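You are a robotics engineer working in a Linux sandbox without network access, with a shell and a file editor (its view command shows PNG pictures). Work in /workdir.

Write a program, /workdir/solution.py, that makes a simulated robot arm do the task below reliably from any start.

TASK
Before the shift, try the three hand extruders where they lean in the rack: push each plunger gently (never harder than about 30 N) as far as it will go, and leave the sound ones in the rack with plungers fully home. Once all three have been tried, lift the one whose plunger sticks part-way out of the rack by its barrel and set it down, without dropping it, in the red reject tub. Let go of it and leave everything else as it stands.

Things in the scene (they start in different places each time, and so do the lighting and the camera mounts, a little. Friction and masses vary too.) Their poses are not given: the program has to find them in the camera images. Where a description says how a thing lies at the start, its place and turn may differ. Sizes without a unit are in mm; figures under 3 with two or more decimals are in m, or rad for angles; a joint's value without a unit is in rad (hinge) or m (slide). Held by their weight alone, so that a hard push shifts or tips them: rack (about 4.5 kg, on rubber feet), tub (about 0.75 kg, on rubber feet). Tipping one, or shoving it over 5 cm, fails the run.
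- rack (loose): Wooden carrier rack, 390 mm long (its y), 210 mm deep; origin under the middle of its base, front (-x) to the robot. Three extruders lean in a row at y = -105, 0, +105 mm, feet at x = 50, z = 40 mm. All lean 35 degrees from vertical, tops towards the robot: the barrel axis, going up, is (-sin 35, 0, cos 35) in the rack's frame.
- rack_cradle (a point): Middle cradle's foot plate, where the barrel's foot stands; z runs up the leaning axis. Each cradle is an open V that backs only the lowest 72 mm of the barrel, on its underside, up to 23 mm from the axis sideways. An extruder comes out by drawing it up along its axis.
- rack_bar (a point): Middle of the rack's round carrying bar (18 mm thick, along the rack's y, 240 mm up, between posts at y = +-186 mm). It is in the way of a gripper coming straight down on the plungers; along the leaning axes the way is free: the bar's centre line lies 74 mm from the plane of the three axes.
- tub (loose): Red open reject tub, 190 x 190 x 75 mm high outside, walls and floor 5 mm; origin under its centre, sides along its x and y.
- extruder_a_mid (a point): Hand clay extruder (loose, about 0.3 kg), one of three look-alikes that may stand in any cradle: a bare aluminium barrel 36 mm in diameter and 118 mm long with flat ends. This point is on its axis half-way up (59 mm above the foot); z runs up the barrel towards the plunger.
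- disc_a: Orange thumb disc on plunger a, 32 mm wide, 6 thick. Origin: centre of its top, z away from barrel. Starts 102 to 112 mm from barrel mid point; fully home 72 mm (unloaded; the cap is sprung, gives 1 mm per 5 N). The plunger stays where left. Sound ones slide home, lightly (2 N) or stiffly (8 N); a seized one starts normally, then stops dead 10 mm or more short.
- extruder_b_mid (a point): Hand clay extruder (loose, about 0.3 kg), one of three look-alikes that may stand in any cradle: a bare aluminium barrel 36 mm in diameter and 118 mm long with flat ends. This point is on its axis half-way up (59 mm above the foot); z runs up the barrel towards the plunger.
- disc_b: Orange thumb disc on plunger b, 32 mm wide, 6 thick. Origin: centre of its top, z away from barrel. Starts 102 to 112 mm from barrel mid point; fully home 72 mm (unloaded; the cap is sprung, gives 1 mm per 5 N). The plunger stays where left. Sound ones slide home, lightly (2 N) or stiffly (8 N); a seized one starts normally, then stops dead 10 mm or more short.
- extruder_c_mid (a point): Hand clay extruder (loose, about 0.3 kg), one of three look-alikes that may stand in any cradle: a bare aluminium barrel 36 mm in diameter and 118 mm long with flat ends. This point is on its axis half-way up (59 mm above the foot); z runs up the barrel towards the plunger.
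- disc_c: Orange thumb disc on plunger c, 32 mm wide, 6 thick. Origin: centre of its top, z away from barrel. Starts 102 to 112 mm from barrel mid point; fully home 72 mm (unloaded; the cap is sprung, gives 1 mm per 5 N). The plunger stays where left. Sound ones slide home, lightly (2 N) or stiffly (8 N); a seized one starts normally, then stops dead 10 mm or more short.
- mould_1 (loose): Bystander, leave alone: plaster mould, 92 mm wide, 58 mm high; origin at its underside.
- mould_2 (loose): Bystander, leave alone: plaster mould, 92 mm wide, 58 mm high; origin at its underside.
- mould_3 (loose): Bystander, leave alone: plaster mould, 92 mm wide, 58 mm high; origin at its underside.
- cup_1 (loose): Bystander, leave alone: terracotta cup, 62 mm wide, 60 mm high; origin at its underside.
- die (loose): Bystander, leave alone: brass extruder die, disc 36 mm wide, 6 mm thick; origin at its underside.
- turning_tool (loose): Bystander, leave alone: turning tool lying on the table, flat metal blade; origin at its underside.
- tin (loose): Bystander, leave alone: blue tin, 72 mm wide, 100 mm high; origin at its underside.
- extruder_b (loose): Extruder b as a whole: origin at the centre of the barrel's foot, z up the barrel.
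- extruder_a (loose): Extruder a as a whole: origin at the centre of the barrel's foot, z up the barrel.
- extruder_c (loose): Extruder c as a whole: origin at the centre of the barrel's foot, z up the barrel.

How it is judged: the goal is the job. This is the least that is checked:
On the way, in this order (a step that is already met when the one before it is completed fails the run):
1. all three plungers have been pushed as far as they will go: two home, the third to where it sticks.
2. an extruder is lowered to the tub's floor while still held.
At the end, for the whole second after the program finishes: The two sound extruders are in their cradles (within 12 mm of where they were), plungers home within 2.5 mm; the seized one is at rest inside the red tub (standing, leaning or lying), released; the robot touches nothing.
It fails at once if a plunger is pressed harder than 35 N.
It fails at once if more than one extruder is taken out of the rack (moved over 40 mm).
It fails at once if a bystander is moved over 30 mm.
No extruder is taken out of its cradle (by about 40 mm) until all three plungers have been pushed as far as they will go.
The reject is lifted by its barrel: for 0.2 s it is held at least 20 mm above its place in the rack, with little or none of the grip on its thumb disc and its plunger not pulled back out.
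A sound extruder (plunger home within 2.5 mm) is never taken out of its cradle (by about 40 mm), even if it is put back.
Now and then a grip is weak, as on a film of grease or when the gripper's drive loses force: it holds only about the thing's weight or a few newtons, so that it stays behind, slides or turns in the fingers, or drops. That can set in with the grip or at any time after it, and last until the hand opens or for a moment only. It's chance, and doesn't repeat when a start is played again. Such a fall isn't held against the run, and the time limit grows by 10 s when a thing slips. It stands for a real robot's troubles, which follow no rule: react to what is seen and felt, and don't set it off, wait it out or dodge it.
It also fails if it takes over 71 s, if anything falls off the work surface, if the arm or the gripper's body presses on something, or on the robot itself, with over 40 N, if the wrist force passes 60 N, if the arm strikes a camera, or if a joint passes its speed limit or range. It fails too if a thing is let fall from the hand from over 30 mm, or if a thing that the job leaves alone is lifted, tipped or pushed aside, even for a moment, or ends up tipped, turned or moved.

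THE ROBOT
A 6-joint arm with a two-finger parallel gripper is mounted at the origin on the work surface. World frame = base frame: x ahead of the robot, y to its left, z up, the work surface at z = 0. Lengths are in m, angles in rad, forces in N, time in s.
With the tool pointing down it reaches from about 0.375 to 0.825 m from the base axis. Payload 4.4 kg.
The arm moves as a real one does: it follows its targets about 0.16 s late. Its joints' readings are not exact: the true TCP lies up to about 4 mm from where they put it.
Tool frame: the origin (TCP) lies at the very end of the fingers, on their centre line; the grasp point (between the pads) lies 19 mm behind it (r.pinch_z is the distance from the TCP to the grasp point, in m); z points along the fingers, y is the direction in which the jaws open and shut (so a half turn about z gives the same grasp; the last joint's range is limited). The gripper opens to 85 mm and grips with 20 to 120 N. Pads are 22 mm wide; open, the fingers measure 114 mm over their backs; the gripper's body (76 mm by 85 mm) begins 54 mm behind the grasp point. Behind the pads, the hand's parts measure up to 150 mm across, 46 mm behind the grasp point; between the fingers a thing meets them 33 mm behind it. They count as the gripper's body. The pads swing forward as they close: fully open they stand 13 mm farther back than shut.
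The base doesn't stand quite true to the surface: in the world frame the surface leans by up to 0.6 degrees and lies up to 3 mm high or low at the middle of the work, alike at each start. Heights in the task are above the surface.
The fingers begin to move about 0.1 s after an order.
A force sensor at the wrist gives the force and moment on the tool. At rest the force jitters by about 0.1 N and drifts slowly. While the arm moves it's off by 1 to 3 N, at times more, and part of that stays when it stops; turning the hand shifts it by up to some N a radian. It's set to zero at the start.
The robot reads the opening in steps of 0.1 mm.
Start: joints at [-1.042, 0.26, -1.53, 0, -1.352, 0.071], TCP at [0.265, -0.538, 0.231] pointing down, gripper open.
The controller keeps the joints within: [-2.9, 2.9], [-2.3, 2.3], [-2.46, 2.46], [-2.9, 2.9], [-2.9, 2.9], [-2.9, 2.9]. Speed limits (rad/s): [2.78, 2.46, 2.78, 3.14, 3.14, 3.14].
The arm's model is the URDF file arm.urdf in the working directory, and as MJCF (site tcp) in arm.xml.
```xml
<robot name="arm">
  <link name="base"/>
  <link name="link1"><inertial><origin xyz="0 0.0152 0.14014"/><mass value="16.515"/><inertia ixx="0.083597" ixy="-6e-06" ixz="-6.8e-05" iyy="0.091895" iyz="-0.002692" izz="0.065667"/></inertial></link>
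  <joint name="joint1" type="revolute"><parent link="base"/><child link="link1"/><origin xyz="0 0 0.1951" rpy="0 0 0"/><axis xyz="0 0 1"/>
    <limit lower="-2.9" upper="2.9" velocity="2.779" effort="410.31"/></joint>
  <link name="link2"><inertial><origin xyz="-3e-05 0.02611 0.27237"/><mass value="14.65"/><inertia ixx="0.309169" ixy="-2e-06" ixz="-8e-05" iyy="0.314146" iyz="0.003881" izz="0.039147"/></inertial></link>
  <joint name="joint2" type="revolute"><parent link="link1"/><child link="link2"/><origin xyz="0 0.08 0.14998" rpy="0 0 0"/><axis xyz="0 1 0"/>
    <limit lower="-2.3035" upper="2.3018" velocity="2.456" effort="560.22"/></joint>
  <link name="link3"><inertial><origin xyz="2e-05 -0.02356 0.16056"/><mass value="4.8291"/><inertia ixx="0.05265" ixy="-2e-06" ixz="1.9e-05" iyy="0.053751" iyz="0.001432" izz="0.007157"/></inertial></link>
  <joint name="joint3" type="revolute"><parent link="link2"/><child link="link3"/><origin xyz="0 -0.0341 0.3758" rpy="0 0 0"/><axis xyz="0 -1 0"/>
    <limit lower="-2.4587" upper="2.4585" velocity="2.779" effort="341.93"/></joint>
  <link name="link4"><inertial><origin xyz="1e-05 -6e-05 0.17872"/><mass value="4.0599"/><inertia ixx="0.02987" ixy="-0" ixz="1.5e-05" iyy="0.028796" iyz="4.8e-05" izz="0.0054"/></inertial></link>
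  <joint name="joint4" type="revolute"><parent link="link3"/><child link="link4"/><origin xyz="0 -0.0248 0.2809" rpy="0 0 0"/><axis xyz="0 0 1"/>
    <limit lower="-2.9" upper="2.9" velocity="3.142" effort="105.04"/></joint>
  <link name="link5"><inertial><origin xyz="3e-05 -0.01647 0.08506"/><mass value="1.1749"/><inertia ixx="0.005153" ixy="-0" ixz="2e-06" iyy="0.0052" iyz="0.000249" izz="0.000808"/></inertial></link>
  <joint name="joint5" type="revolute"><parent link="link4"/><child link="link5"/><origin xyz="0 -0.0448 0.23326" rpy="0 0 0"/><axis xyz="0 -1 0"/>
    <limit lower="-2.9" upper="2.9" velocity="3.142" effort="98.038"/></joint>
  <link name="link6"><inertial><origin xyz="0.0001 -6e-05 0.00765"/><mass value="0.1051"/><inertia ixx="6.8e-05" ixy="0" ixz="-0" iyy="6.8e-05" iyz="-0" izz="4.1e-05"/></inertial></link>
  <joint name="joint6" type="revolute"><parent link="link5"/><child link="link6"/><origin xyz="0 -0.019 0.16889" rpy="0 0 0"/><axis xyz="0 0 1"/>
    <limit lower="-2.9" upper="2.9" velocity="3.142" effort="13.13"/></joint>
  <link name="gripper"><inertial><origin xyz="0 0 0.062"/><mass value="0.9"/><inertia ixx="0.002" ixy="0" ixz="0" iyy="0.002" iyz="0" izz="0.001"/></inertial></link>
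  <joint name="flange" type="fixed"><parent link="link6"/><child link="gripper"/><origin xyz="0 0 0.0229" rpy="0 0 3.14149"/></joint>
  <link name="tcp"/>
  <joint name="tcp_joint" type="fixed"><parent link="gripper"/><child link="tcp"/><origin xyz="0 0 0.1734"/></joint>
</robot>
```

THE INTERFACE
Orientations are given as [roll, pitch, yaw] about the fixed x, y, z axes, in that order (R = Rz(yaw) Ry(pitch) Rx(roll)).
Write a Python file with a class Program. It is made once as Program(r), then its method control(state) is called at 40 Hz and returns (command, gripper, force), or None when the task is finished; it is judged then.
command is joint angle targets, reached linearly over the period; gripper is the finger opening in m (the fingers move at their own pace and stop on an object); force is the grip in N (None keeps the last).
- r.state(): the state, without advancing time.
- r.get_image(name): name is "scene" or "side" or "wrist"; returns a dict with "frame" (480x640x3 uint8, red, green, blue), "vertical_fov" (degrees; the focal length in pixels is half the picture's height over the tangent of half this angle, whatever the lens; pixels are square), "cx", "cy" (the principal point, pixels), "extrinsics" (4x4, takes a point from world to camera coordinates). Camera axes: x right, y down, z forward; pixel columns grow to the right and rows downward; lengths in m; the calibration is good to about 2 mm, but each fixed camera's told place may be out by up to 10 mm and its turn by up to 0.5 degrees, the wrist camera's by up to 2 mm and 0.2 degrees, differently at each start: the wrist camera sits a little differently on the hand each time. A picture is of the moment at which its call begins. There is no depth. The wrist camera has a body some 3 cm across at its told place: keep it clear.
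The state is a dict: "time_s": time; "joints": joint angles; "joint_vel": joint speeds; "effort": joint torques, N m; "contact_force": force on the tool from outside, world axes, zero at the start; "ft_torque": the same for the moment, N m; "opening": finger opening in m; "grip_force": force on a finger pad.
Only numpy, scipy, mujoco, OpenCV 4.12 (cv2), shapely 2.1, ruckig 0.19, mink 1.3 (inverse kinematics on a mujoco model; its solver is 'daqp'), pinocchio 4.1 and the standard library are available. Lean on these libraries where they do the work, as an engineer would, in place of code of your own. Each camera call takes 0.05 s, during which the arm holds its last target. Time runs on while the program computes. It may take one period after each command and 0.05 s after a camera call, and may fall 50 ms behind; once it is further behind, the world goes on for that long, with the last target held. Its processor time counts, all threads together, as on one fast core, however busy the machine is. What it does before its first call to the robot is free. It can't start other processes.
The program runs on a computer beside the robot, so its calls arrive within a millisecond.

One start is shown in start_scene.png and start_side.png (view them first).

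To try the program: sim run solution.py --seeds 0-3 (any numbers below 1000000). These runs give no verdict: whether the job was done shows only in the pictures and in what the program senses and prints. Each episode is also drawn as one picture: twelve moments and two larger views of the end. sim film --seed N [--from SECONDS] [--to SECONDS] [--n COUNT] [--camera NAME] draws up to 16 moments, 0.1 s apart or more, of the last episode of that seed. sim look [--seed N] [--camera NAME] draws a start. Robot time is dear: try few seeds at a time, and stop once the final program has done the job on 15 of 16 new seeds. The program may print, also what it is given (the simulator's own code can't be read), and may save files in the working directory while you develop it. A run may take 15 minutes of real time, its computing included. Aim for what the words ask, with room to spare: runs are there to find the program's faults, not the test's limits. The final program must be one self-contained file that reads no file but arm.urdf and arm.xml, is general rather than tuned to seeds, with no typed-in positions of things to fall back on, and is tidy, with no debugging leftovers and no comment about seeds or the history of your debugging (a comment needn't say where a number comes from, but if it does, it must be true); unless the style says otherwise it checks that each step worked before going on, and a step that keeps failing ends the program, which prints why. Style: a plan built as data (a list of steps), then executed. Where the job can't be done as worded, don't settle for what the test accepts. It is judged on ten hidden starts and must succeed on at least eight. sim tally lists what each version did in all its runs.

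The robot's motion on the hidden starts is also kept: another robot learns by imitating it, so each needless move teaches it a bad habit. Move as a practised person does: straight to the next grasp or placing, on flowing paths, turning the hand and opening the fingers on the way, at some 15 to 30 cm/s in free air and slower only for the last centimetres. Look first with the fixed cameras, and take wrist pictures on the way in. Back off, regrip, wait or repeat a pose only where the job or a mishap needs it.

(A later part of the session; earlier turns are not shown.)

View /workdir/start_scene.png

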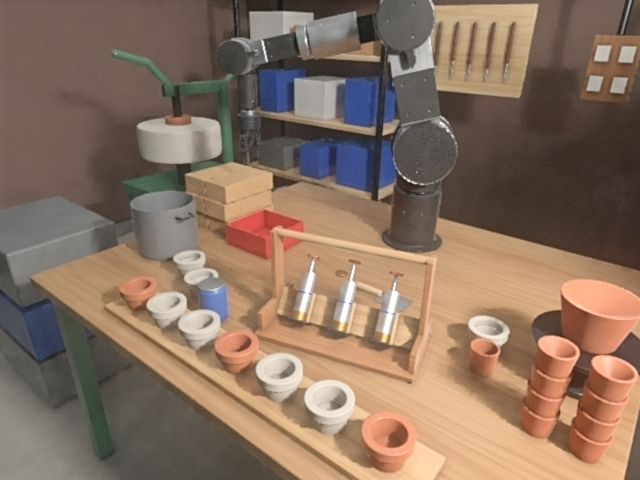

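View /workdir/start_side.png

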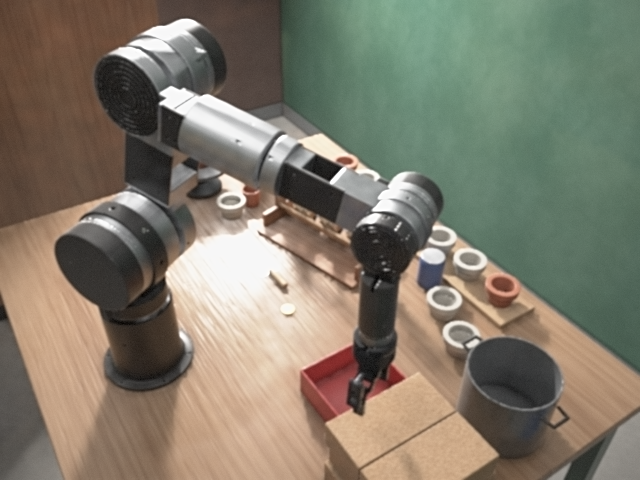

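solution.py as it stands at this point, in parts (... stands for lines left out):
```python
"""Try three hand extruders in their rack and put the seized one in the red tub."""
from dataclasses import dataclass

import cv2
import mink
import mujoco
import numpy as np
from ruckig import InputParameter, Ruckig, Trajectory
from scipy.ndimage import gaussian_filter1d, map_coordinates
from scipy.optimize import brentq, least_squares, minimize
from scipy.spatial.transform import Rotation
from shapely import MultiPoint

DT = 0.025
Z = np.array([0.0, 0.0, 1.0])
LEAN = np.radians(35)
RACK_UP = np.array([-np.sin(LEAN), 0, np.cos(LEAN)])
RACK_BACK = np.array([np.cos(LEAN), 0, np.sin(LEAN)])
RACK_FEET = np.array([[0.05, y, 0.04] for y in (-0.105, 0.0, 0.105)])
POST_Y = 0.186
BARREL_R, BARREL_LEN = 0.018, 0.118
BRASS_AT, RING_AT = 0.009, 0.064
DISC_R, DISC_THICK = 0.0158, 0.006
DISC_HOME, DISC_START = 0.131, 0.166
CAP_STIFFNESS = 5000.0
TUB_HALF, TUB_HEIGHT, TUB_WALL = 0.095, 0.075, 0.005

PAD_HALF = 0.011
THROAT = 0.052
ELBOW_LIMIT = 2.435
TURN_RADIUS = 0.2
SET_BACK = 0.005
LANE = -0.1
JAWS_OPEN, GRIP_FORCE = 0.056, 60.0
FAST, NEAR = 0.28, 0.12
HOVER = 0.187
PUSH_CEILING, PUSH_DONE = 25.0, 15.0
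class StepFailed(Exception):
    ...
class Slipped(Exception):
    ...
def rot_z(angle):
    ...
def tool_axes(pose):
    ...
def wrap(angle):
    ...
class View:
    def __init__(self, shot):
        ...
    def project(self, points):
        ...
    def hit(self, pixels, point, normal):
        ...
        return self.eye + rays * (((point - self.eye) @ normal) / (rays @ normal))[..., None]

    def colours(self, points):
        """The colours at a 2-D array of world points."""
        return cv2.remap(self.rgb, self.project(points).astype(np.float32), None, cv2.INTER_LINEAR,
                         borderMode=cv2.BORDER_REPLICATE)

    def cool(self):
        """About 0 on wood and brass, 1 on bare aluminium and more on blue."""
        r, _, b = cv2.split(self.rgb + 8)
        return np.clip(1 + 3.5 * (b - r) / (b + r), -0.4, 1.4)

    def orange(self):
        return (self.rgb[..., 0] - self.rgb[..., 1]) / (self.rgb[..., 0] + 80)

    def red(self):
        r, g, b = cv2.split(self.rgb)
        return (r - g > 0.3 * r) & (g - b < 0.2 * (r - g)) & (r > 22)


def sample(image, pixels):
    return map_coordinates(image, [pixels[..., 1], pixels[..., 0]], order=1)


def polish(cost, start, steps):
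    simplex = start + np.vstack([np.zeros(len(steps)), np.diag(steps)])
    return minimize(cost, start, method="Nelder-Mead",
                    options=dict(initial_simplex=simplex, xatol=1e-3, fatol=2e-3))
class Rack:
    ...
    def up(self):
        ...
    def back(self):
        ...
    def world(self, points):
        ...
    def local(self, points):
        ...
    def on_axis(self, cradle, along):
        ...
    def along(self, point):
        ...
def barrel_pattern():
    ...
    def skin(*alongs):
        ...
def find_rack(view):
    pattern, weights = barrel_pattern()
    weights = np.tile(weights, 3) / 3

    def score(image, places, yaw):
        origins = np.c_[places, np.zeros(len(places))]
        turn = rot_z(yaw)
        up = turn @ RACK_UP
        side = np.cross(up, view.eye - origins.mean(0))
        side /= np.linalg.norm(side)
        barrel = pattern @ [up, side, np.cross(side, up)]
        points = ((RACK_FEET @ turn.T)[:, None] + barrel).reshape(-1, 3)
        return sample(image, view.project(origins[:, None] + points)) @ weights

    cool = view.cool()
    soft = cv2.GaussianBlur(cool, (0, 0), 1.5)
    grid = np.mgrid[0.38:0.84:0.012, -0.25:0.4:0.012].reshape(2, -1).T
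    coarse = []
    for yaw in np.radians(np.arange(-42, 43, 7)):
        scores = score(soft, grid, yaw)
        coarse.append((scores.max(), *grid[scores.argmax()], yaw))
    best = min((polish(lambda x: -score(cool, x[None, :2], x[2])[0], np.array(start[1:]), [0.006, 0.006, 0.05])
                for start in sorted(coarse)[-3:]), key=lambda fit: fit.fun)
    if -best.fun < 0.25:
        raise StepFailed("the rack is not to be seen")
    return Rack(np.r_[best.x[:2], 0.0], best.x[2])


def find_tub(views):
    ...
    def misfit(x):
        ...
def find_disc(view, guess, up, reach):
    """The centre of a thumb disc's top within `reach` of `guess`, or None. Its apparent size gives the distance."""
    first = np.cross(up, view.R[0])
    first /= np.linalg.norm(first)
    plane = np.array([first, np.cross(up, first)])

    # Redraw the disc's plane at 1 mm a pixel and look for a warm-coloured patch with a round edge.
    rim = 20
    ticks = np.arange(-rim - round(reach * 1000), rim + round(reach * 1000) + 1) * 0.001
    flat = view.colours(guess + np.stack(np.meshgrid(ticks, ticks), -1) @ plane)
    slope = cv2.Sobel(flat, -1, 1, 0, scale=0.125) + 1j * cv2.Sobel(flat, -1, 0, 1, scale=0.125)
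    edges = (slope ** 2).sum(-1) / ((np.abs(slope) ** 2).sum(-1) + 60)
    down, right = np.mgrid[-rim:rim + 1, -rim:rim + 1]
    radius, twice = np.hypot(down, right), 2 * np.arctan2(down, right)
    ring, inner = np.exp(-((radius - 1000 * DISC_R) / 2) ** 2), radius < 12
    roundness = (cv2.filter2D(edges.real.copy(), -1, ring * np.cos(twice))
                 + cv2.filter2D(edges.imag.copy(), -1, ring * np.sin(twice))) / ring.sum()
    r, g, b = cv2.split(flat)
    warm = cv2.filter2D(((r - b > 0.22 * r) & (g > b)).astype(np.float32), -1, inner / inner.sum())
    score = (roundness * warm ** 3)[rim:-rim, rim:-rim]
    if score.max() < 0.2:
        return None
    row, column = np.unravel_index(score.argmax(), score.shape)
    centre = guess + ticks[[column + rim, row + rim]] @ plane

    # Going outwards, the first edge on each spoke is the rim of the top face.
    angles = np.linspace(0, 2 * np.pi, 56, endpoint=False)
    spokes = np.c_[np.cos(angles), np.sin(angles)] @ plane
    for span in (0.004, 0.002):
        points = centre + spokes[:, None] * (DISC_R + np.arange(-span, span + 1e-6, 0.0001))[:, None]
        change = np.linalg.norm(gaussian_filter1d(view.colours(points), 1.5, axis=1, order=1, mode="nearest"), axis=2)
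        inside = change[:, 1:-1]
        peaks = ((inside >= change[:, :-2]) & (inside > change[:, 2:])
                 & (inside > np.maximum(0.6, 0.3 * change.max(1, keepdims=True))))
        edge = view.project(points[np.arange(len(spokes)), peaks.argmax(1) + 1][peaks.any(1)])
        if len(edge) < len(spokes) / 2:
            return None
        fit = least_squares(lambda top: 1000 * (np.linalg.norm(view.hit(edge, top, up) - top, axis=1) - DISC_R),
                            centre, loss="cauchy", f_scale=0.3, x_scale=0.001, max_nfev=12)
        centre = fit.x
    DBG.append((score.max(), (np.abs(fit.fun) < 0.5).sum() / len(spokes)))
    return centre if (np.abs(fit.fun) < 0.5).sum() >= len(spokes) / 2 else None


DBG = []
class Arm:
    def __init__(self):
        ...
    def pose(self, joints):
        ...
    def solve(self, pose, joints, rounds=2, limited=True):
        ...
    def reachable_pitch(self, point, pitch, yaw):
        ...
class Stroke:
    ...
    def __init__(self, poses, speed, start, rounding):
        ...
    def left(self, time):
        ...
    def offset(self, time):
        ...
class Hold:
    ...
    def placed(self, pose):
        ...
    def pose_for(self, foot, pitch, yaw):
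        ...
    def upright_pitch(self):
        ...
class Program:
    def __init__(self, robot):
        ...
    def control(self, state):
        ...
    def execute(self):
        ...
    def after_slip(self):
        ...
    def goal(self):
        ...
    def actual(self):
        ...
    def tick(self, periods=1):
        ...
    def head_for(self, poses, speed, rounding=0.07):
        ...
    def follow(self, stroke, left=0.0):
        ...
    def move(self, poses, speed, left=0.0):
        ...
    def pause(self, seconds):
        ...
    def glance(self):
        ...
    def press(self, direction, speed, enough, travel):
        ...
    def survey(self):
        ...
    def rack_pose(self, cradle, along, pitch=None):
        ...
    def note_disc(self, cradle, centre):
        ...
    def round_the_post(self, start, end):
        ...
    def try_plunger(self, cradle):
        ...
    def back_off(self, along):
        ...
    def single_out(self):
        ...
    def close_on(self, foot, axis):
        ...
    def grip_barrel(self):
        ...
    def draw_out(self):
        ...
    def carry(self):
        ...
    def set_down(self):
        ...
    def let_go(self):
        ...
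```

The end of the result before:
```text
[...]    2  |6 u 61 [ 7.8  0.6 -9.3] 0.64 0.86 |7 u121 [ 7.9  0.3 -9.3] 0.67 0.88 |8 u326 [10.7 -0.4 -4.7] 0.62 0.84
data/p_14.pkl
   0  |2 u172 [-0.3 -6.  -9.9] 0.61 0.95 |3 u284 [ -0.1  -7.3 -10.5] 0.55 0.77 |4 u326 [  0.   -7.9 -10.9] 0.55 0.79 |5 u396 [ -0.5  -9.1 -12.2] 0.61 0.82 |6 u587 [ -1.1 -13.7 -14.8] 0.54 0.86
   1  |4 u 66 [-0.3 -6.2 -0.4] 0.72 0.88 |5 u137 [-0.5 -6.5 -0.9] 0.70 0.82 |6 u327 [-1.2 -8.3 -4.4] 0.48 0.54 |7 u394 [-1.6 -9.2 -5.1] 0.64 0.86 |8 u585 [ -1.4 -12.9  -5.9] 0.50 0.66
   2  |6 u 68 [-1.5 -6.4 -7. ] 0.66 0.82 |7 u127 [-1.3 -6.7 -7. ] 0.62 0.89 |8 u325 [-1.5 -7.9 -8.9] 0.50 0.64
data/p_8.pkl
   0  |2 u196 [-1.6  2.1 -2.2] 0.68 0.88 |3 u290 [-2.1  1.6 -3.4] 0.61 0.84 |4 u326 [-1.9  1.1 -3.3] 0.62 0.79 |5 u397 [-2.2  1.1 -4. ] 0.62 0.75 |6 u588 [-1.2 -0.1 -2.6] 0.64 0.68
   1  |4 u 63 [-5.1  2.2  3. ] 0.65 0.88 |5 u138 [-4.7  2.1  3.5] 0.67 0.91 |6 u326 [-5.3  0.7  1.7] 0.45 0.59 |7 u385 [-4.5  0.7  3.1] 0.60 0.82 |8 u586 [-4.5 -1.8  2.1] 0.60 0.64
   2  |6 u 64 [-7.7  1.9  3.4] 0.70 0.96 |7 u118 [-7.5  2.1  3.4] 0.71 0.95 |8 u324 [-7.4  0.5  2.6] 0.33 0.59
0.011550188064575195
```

```bash
cd /workdir; cat > dev/t8.py <<'E'
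import sys,pickle,time,glob; sys.path.insert(0,'.')
import solution
from solution import *
arm=Arm();solution.DISC_R=float(sys.argv[1]);E=[]
for f in sorted(glob.glob('data/b1/r_*')):
    D=pickle.load(open(f,'rb'));R=Rack(*D['rack']);L=D['log'][:-1]
    if not D['stops']:continue
    P=np.array([arm.pose(l[0]['joints']) for l in L]);F=np.array([l[0]['contact_force'] for l in L])@R.up;t=np.array([l[0]['time_s'] for l in L])
    for k in range(3):
        loc=R.local(P[:,:3]);S=R.along(P[:,:3])-.011*np.sin(P[:,3]+LEAN)
        m=np.where((abs(loc[:,1]-RACK_FEET[k,1])<.006)&(S<.18)&np.array([l[2]=='try_plunger' for l in L]))[0]
        mid=m[(S[m]<.157)&(S[m]>.147)];mid=mid[mid<m[F[m].argmax()]]
        if np.median(F[mid])<5: continue
        i=m[np.argmax(F[m]>4)];on=S[i]+F[i]/5000
        for p in D['pics']:
            if p[3]=='try_plunger' and t[i]-1.3<p[2]['time_s']<t[i]:
                r=find_disc(View(p[1]),R.on_axis(k,.166),R.up,.03)
                if r is not None: E.append(R.along(r)-on);print(f,k,'%.4f %.4f'%(on,R.along(r)))
print(np.mean(E),np.std(E))
E
python dev/t8.py .0154
cat > dev/v5.py <<'E'
import pickle,cv2,numpy as np
rows=[]
for s in(2,3,4,6,7):
    D=pickle.load(open('data/b1/r_%d.pkl'%s,'rb'));w=[p[1]['frame'] for p in D['pics'] if p[3]=='slipped'];rows.append(np.hstack(w[:4]))
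cv2.imwrite('pics/z.png',cv2.resize(np.vstack(rows),None,fx=.75,fy=.75,interpolation=cv2.INTER_AREA)[:,:,::-1])
E
python dev/v5.py
```

View /workdir/pics/z.png

```text
data/b1/r_13.pkl 0 0.1697 0.1714
data/b1/r_14.pkl 0 0.1633 0.1645
data/b1/r_2.pkl 0 0.1618 0.1647
data/b1/r_21.pkl 2 0.1670 0.1685
data/b1/r_3.pkl 2 0.1678 0.1675
data/b1/r_4.pkl 1 0.1635 0.1579
data/b1/r_7.pkl 1 0.1645 0.1640
0.00013763273117887404 0.002578741378656688
```

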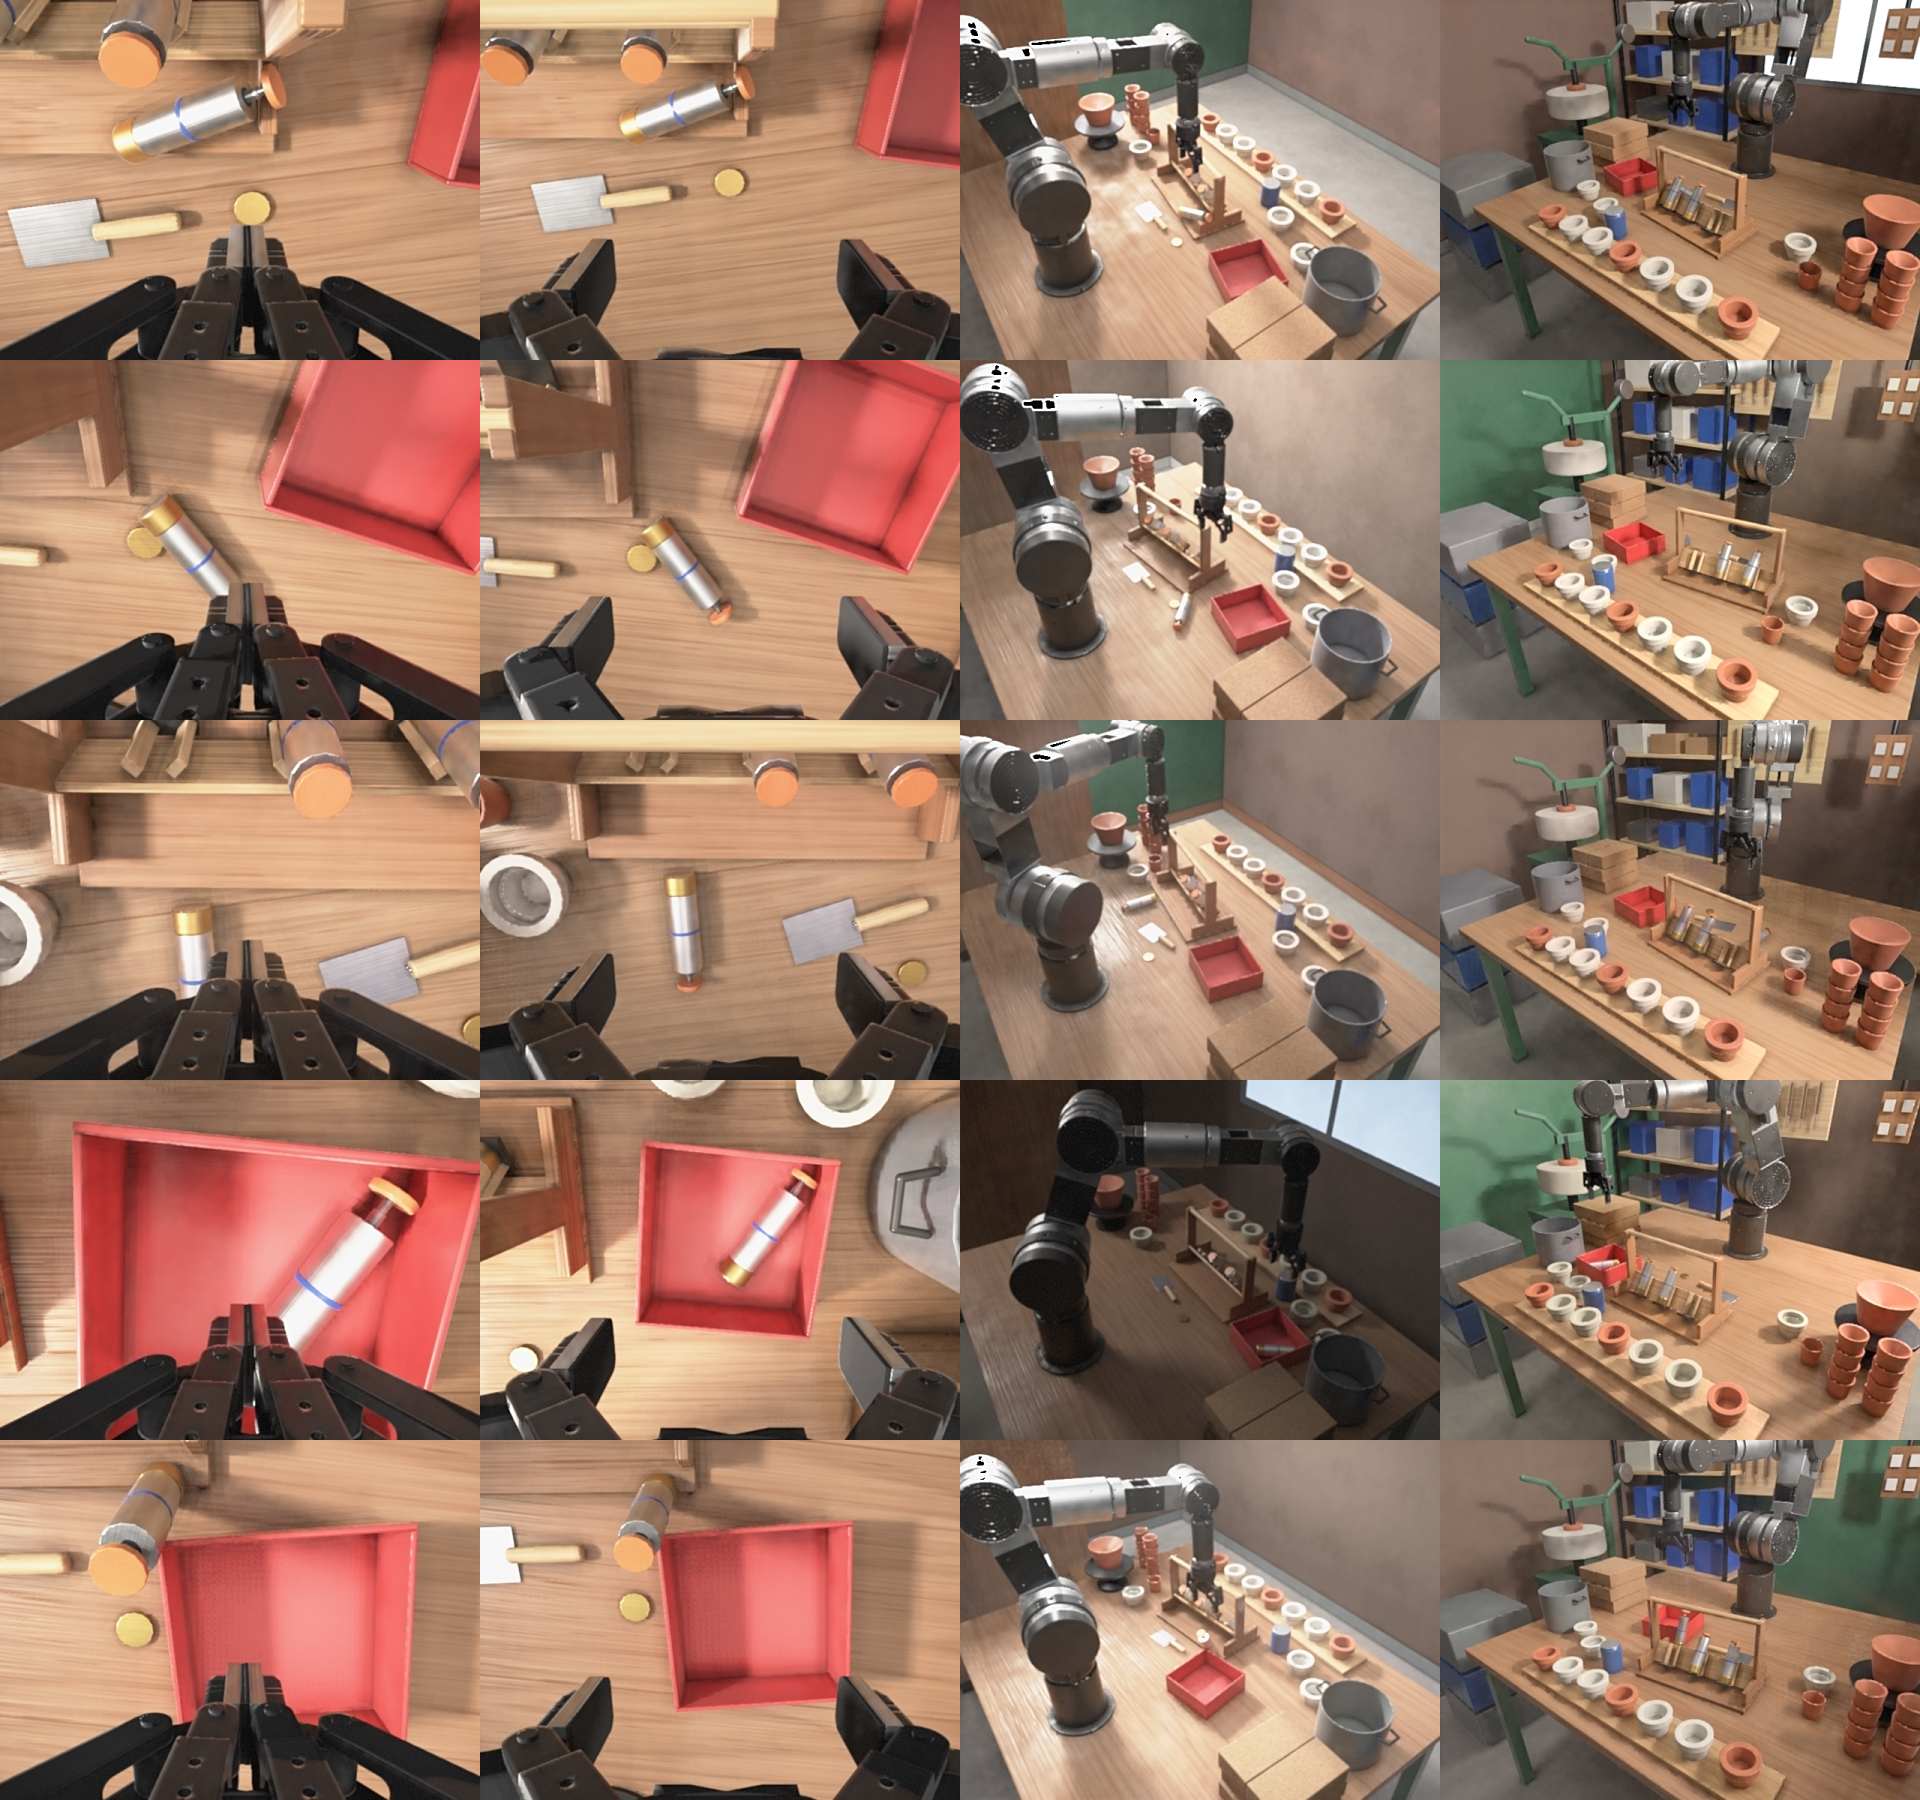

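```bash
cd /workdir; python - <<'E'
s=open('solution.py').read()
s=s.replace("DISC_R, DISC_THICK = 0.0158","DISC_R, DISC_THICK = 0.0154")
s=s.replace("import cv2","from functools import cached_property\n\nimport cv2",1).replace("dataclass\n\nfrom functools","dataclass\nfrom functools")
a=s.index("    def cool(self)");b=s.index("    def red(self)")
s=s[:a]+'''    @cached_property
    def cool(self):
        """About 0 on wood and brass, 1 on bare aluminium and more on blue."""
        r, _, b = cv2.split(self.rgb + 8)
        return np.clip(1 + 3.5 * (b - r) / (b + r), -0.4, 2.0)

    @cached_property
    def edges(self):
        return edge_field(self.rgb, 20)

'''+s[b:]
s=s.replace("cool = view.cool()","cool = np.minimum(view.cool, 1.4)")
a=s.index("    slope = cv2.Sobel");b=s.index("    down, right")
s=s[:a]+"    edges = edge_field(flat, 60)\n"+s[b:]
s=s.replace("edges.real.copy()","edges[..., 0]").replace("edges.imag.copy()","edges[..., 1]")
s=s.replace('''def sample(image, pixels):
    return map_coordinates(image, [pixels[..., 1], pixels[..., 0]], order=1)
''','''def edge_field(rgb, noise):
    """Per pixel, cosine and sine of twice the direction in which the colour changes, faded where it is faint."""
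    dx, dy = cv2.Sobel(rgb, -1, 1, 0, scale=0.125), cv2.Sobel(rgb, -1, 0, 1, scale=0.125)
    xx, yy, xy = (cv2.transform(product, np.ones((1, 3))) for product in (dx * dx, dy * dy, dx * dy))
    total = xx + yy + noise
    return cv2.merge([(xx - yy) / total, 2 * xy / total])


def sample(image, pixels):
    return cv2.remap(image, pixels.astype(np.float32), None, cv2.INTER_LINEAR)
''').replace("gaussian_filter1d, map_coordinates","gaussian_filter1d")
s=s.replace("DBG = []\n",'''DBG = []


class ExtruderFit:
    """Scores poses of one extruder against a picture: its contours, its blue ring and its brass foot."""

    def __init__(self, view, length, blur):
        self.view = view
        self.edges = cv2.GaussianBlur(view.edges, (0, 0), blur)
        self.cool = cv2.GaussianBlur(view.cool, (0, 0), blur / 2)
        near = np.radians([-60, -35, -12, 12, 35, 60])

        def arc(along, radius, angles):
            return np.c_[np.full(len(angles), along), radius * np.sin(angles), radius * np.cos(angles)]

        circles = [(0.0, BARREL_R, near), (2 * BRASS_AT, BARREL_R, near), (BARREL_LEN, BARREL_R, near),
                   (length, DISC_R, near), (length, DISC_R, near + np.pi), (length - DISC_THICK, DISC_R, near)]
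        sides = np.array([(s, w, 0) for s in np.linspace(0.006, 0.112, 9) for w in (-BARREL_R, BARREL_R)])
        self.contour = np.vstack([sides] + [arc(*circle) for circle in circles])
        self.ahead = np.vstack([sides + [0.001, 0, 0]] + [arc(s, r, angles + 0.05) for s, r, angles in circles])
        self.bands = np.vstack([arc(s, BARREL_R, near) for s in
                                (RING_AT, RING_AT - 0.008, RING_AT + 0.008, BRASS_AT, 3 * BRASS_AT)])

    def score(self, feet, axes):
        side = unit(np.cross(axes, self.view.eye - feet - RING_AT * axes))
        frames = np.stack([axes, side, np.cross(side, axes)], 1)
        contour, ahead, bands = (self.view.project(feet[:, None] + points @ frames)
                                 for points in (self.contour, self.ahead, self.bands))
        dx, dy = np.moveaxis(unit(ahead - contour), -1, 0)
        edges = sample(self.edges, contour)
        match = (edges[..., 0] * (dy * dy - dx * dx) - edges[..., 1] * 2 * dx * dy).mean(1)
        ring, below, above, brass, bare = np.moveaxis(sample(self.cool, bands).reshape(len(feet), 5, -1), 1, 0)
        return (match + 0.4 * np.clip(ring - np.maximum(below, above), 0, 1).mean(1)
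                + 0.15 * np.clip(bare - brass, -1, 1).mean(1))


def refine_extruder(views, foot, axis, length):
    """The best fitting (score, foot, axis) near a given pose."""
    tilts = np.linalg.svd(axis[None])[2][1:]
    middle = foot + RING_AT * axis

    def unpack(x):
        axes = unit(axis + x[:, 3:] @ tilts)
        return middle + x[:, :3] - RING_AT * axes, axes

    random, best = np.random.default_rng(0), np.zeros(5)
    for blur, spread in ((3.0, 1.0), (1.2, 0.3)):
        fits = [ExtruderFit(view, length, blur) for view in views]
        covariance = np.diag(spread * np.array([0.004, 0.004, 0.012, 0.15, 0.15])) ** 2
        for _ in range(6):
            tries = np.vstack([best, random.multivariate_normal(best, covariance, 200)])
            scores = np.mean([fit.score(*unpack(tries)) for fit in fits], axis=0)
            elite = tries[np.argsort(-scores)[:20]]
            best, covariance = elite[0], 0.3 * covariance + np.cov(elite.T)
    foot, axis = unpack(best[None])
    return scores.max(), foot[0], axis[0]


def find_extruder(view, length, others):
    """The best (score, foot, axis) of an extruder round any blue ring in view but those at `others`."""
    rings = (view.cool - cv2.blur(view.cool, (15, 15)) > 0.25) & (view.cool > 1.15) & (view.rgb[..., 2] > 60)
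    _, _, stats, middles = cv2.connectedComponentsWithStats(cv2.dilate(rings.astype(np.uint8), np.ones((3, 3))))
    apart = np.linalg.norm(middles[:, None] - view.project(others), axis=2).min(1)
    areas = stats[:, cv2.CC_STAT_AREA] * (apart > 0.03 * view.focal / np.linalg.norm(others[0] - view.eye))
    count = np.arange(900)
    rise = 1 - count / 600
    directions = np.c_[np.sqrt(1 - rise ** 2)[:, None] * np.c_[np.cos(2.4 * count), np.sin(2.4 * count)], rise]
    fit, starts = ExtruderFit(view, length, 3.0), []
    for blob in [k for k in np.argsort(-areas) if 50 < areas[k] < 2500][:6]:
        skin = np.array([view.hit(middles[blob], z * Z, Z) for z in np.arange(0.03, 0.125, 0.012)])
        skin, axes = np.repeat(skin, len(directions), 0), np.tile(directions, (len(skin), 1))
        front = np.cross(unit(np.cross(axes, view.eye - skin)), axes)
        feet = skin - 0.8 * BARREL_R * front - RING_AT * axes
        lowest = np.minimum(feet[:, 2], feet[:, 2] + length * axes[:, 2]) - BARREL_R * np.sqrt(1 - axes[:, 2] ** 2)
        feet, axes = (part[(lowest > -0.012) & (lowest < 0.08)] for part in (feet, axes))
        scores = fit.score(feet, axes)
        starts += [(scores[k], feet[k], axes[k]) for k in np.argsort(-scores)[:3]]
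    starts.sort(key=lambda start: -start[0])
    return max((refine_extruder([view], foot, axis, length) for _, foot, axis in starts[:3]),
               key=lambda found: found[0], default=(0.0, None, None))
''')
s=s.replace("def wrap(","def unit(vectors):\n    return vectors / (np.linalg.norm(vectors, axis=-1, keepdims=True) + 1e-12)\n\n\ndef wrap(")
open('solution.py','w').write(s)
E
cat > dev/t9.py <<'E'
import sys,pickle,time,glob; sys.path.insert(0,'.')
from solution import *
np.set_printoptions(precision=3,suppress=True,linewidth=200)
def draw(im,v,foot,ax,L,col=(0,255,0)):
    B=np.linalg.svd(ax[None])[2][1:];a=np.linspace(0,6.3,30);c=np.c_[np.cos(a),np.sin(a)]@B
    for s,r in((0,.018),(.064,.018),(.118,.018),(L,.016)): cv2.polylines(im,[np.int32(v.project(foot+s*ax+r*c)+.5)],False,col,1)
def box(im,v,R,lo,hi):
    import itertools
    C=np.array(list(itertools.product(*zip(lo,hi))))
    for i in range(8):
        for j in range(i):
            if (C[i]!=C[j]).sum()==1: cv2.polylines(im,[np.int32(v.project(R.world(np.linspace(C[i],C[j],2))))],False,(0,0,255),1)
if __name__=='__main__':
  rows=[]
  for s in(2,3,4,6,7):
    D=pickle.load(open('data/b1/r_%d.pkl'%s,'rb'));R=Rack(*D['rack']);W=[p[1] for p in D['pics'] if p[3]=='slipped' and p[0]=='wrist']
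    others=np.array([R.on_axis(k,RING_AT) for k in range(3) if k!=D['reject']]);V=[View(w) for w in W]
    for v in V:
        t=time.time();r=find_extruder(v,D['length'],others);print(s,'%.2f'%r[0],r[1],r[2],'%.2fs'%(time.time()-t))
    r=find_extruder(V[1],D['length'],others);r=refine_extruder(V[1:],r[1],r[2],D['length']);print('   both %.2f'%r[0],r[1],r[2],R.local(r[1]),R.origin[2])
    ims=[]
    for w,v in zip(W,V):
        im=w['frame'].copy();draw(im,v,r[1],r[2],D['length'])
        for sg in(-1,1):
            box(im,v,R,(-.1,sg*.177,.016),(.1,sg*.195,.055));box(im,v,R,(-.02,sg*.177,.055),(.02,sg*.195,.255))
        box(im,v,R,(-.105,-.195,.004),(.105,.195,.016));ims.append(im)
    rows.append(np.hstack(ims))
  cv2.imwrite('pics/z.png',np.vstack([rows[i] for i in(0,1,2,4)])[:,:,::-1])
E
python dev/t9.py
```

View /workdir/pics/z.png

```text
2 0.91 [0.435 0.002 0.017] [ 0.24  -0.907  0.346] 0.29s
2 0.82 [0.432 0.012 0.003] [ 0.253 -0.963  0.096] 0.25s
2 0.82 [0.434 0.004 0.014] [ 0.233 -0.908  0.348] 0.26s
   both 0.72 [0.434 0.005 0.02 ] [ 0.239 -0.931  0.276] [-0.09  -0.064  0.021] -0.001120142661014462
3 0.77 [ 0.376 -0.091  0.012] [-0.717 -0.693  0.071] 0.21s
3 0.81 [ 0.381 -0.093  0.022] [-0.761 -0.642 -0.093] 0.27s
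3 0.81 [ 0.382 -0.093  0.024] [-0.77  -0.631 -0.095] 0.28s
   both 0.80 [ 0.382 -0.093  0.023] [-0.766 -0.637 -0.091] [-0.109 -0.218  0.024] -0.00043589039091734404
4 0.48 [ 0.426  0.262 -0.001] [-0.968  0.089  0.235] 0.20s
4 0.72 [0.314 0.262 0.046] [ 0.997 -0.064 -0.05 ] 0.20s
4 0.78 [0.302 0.267 0.026] [ 0.981 -0.029 -0.194] 0.20s
   both 0.74 [0.302 0.268 0.024] [ 0.984 -0.046 -0.17 ] [-0.25   0.08   0.024] -0.00040228954853087357
6 0.67 [ 0.608 -0.415  0.029] [-0.818  0.567  0.096] 0.26s
6 0.86 [ 0.496 -0.343  0.02 ] [ 0.787 -0.593 -0.168] 0.26s
6 0.69 [ 0.608 -0.412  0.044] [-0.765  0.55   0.335] 0.25s
   both 0.81 [ 0.496 -0.343  0.011] [ 0.809 -0.585 -0.049] [-0.09  -0.363  0.012] -0.0007968184431073135
7 0.62 [ 0.429 -0.031  0.072] [ 0.786 -0.26  -0.561] 0.20s
7 0.00 None None 0.02s
7 0.60 [ 0.432 -0.037  0.101] [ 0.657 -0.176 -0.734] 0.20s
Traceback (most recent call last):
  File "/workdir/dev/t9.py", line 20, in <module>
    r=find_extruder(V[1],D['length'],others);r=refine_extruder(V[1:],r[1],r[2],D['length']);print('   both %.2f'%r[0],r[1],r[2],R.local(r[1]),R.origin[2])
                                               ~~~~~~~~~~~~~~~^^^^^^^^^^^^^^^^^^^^^^^^^^^^^
  File "/workdir/solution.py", line 302, in refine_extruder
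    tilts = np.linalg.svd(axis[None])[2][1:]
                          ~~~~^^^^^^
TypeError: 'NoneType' object is not subscriptable
```

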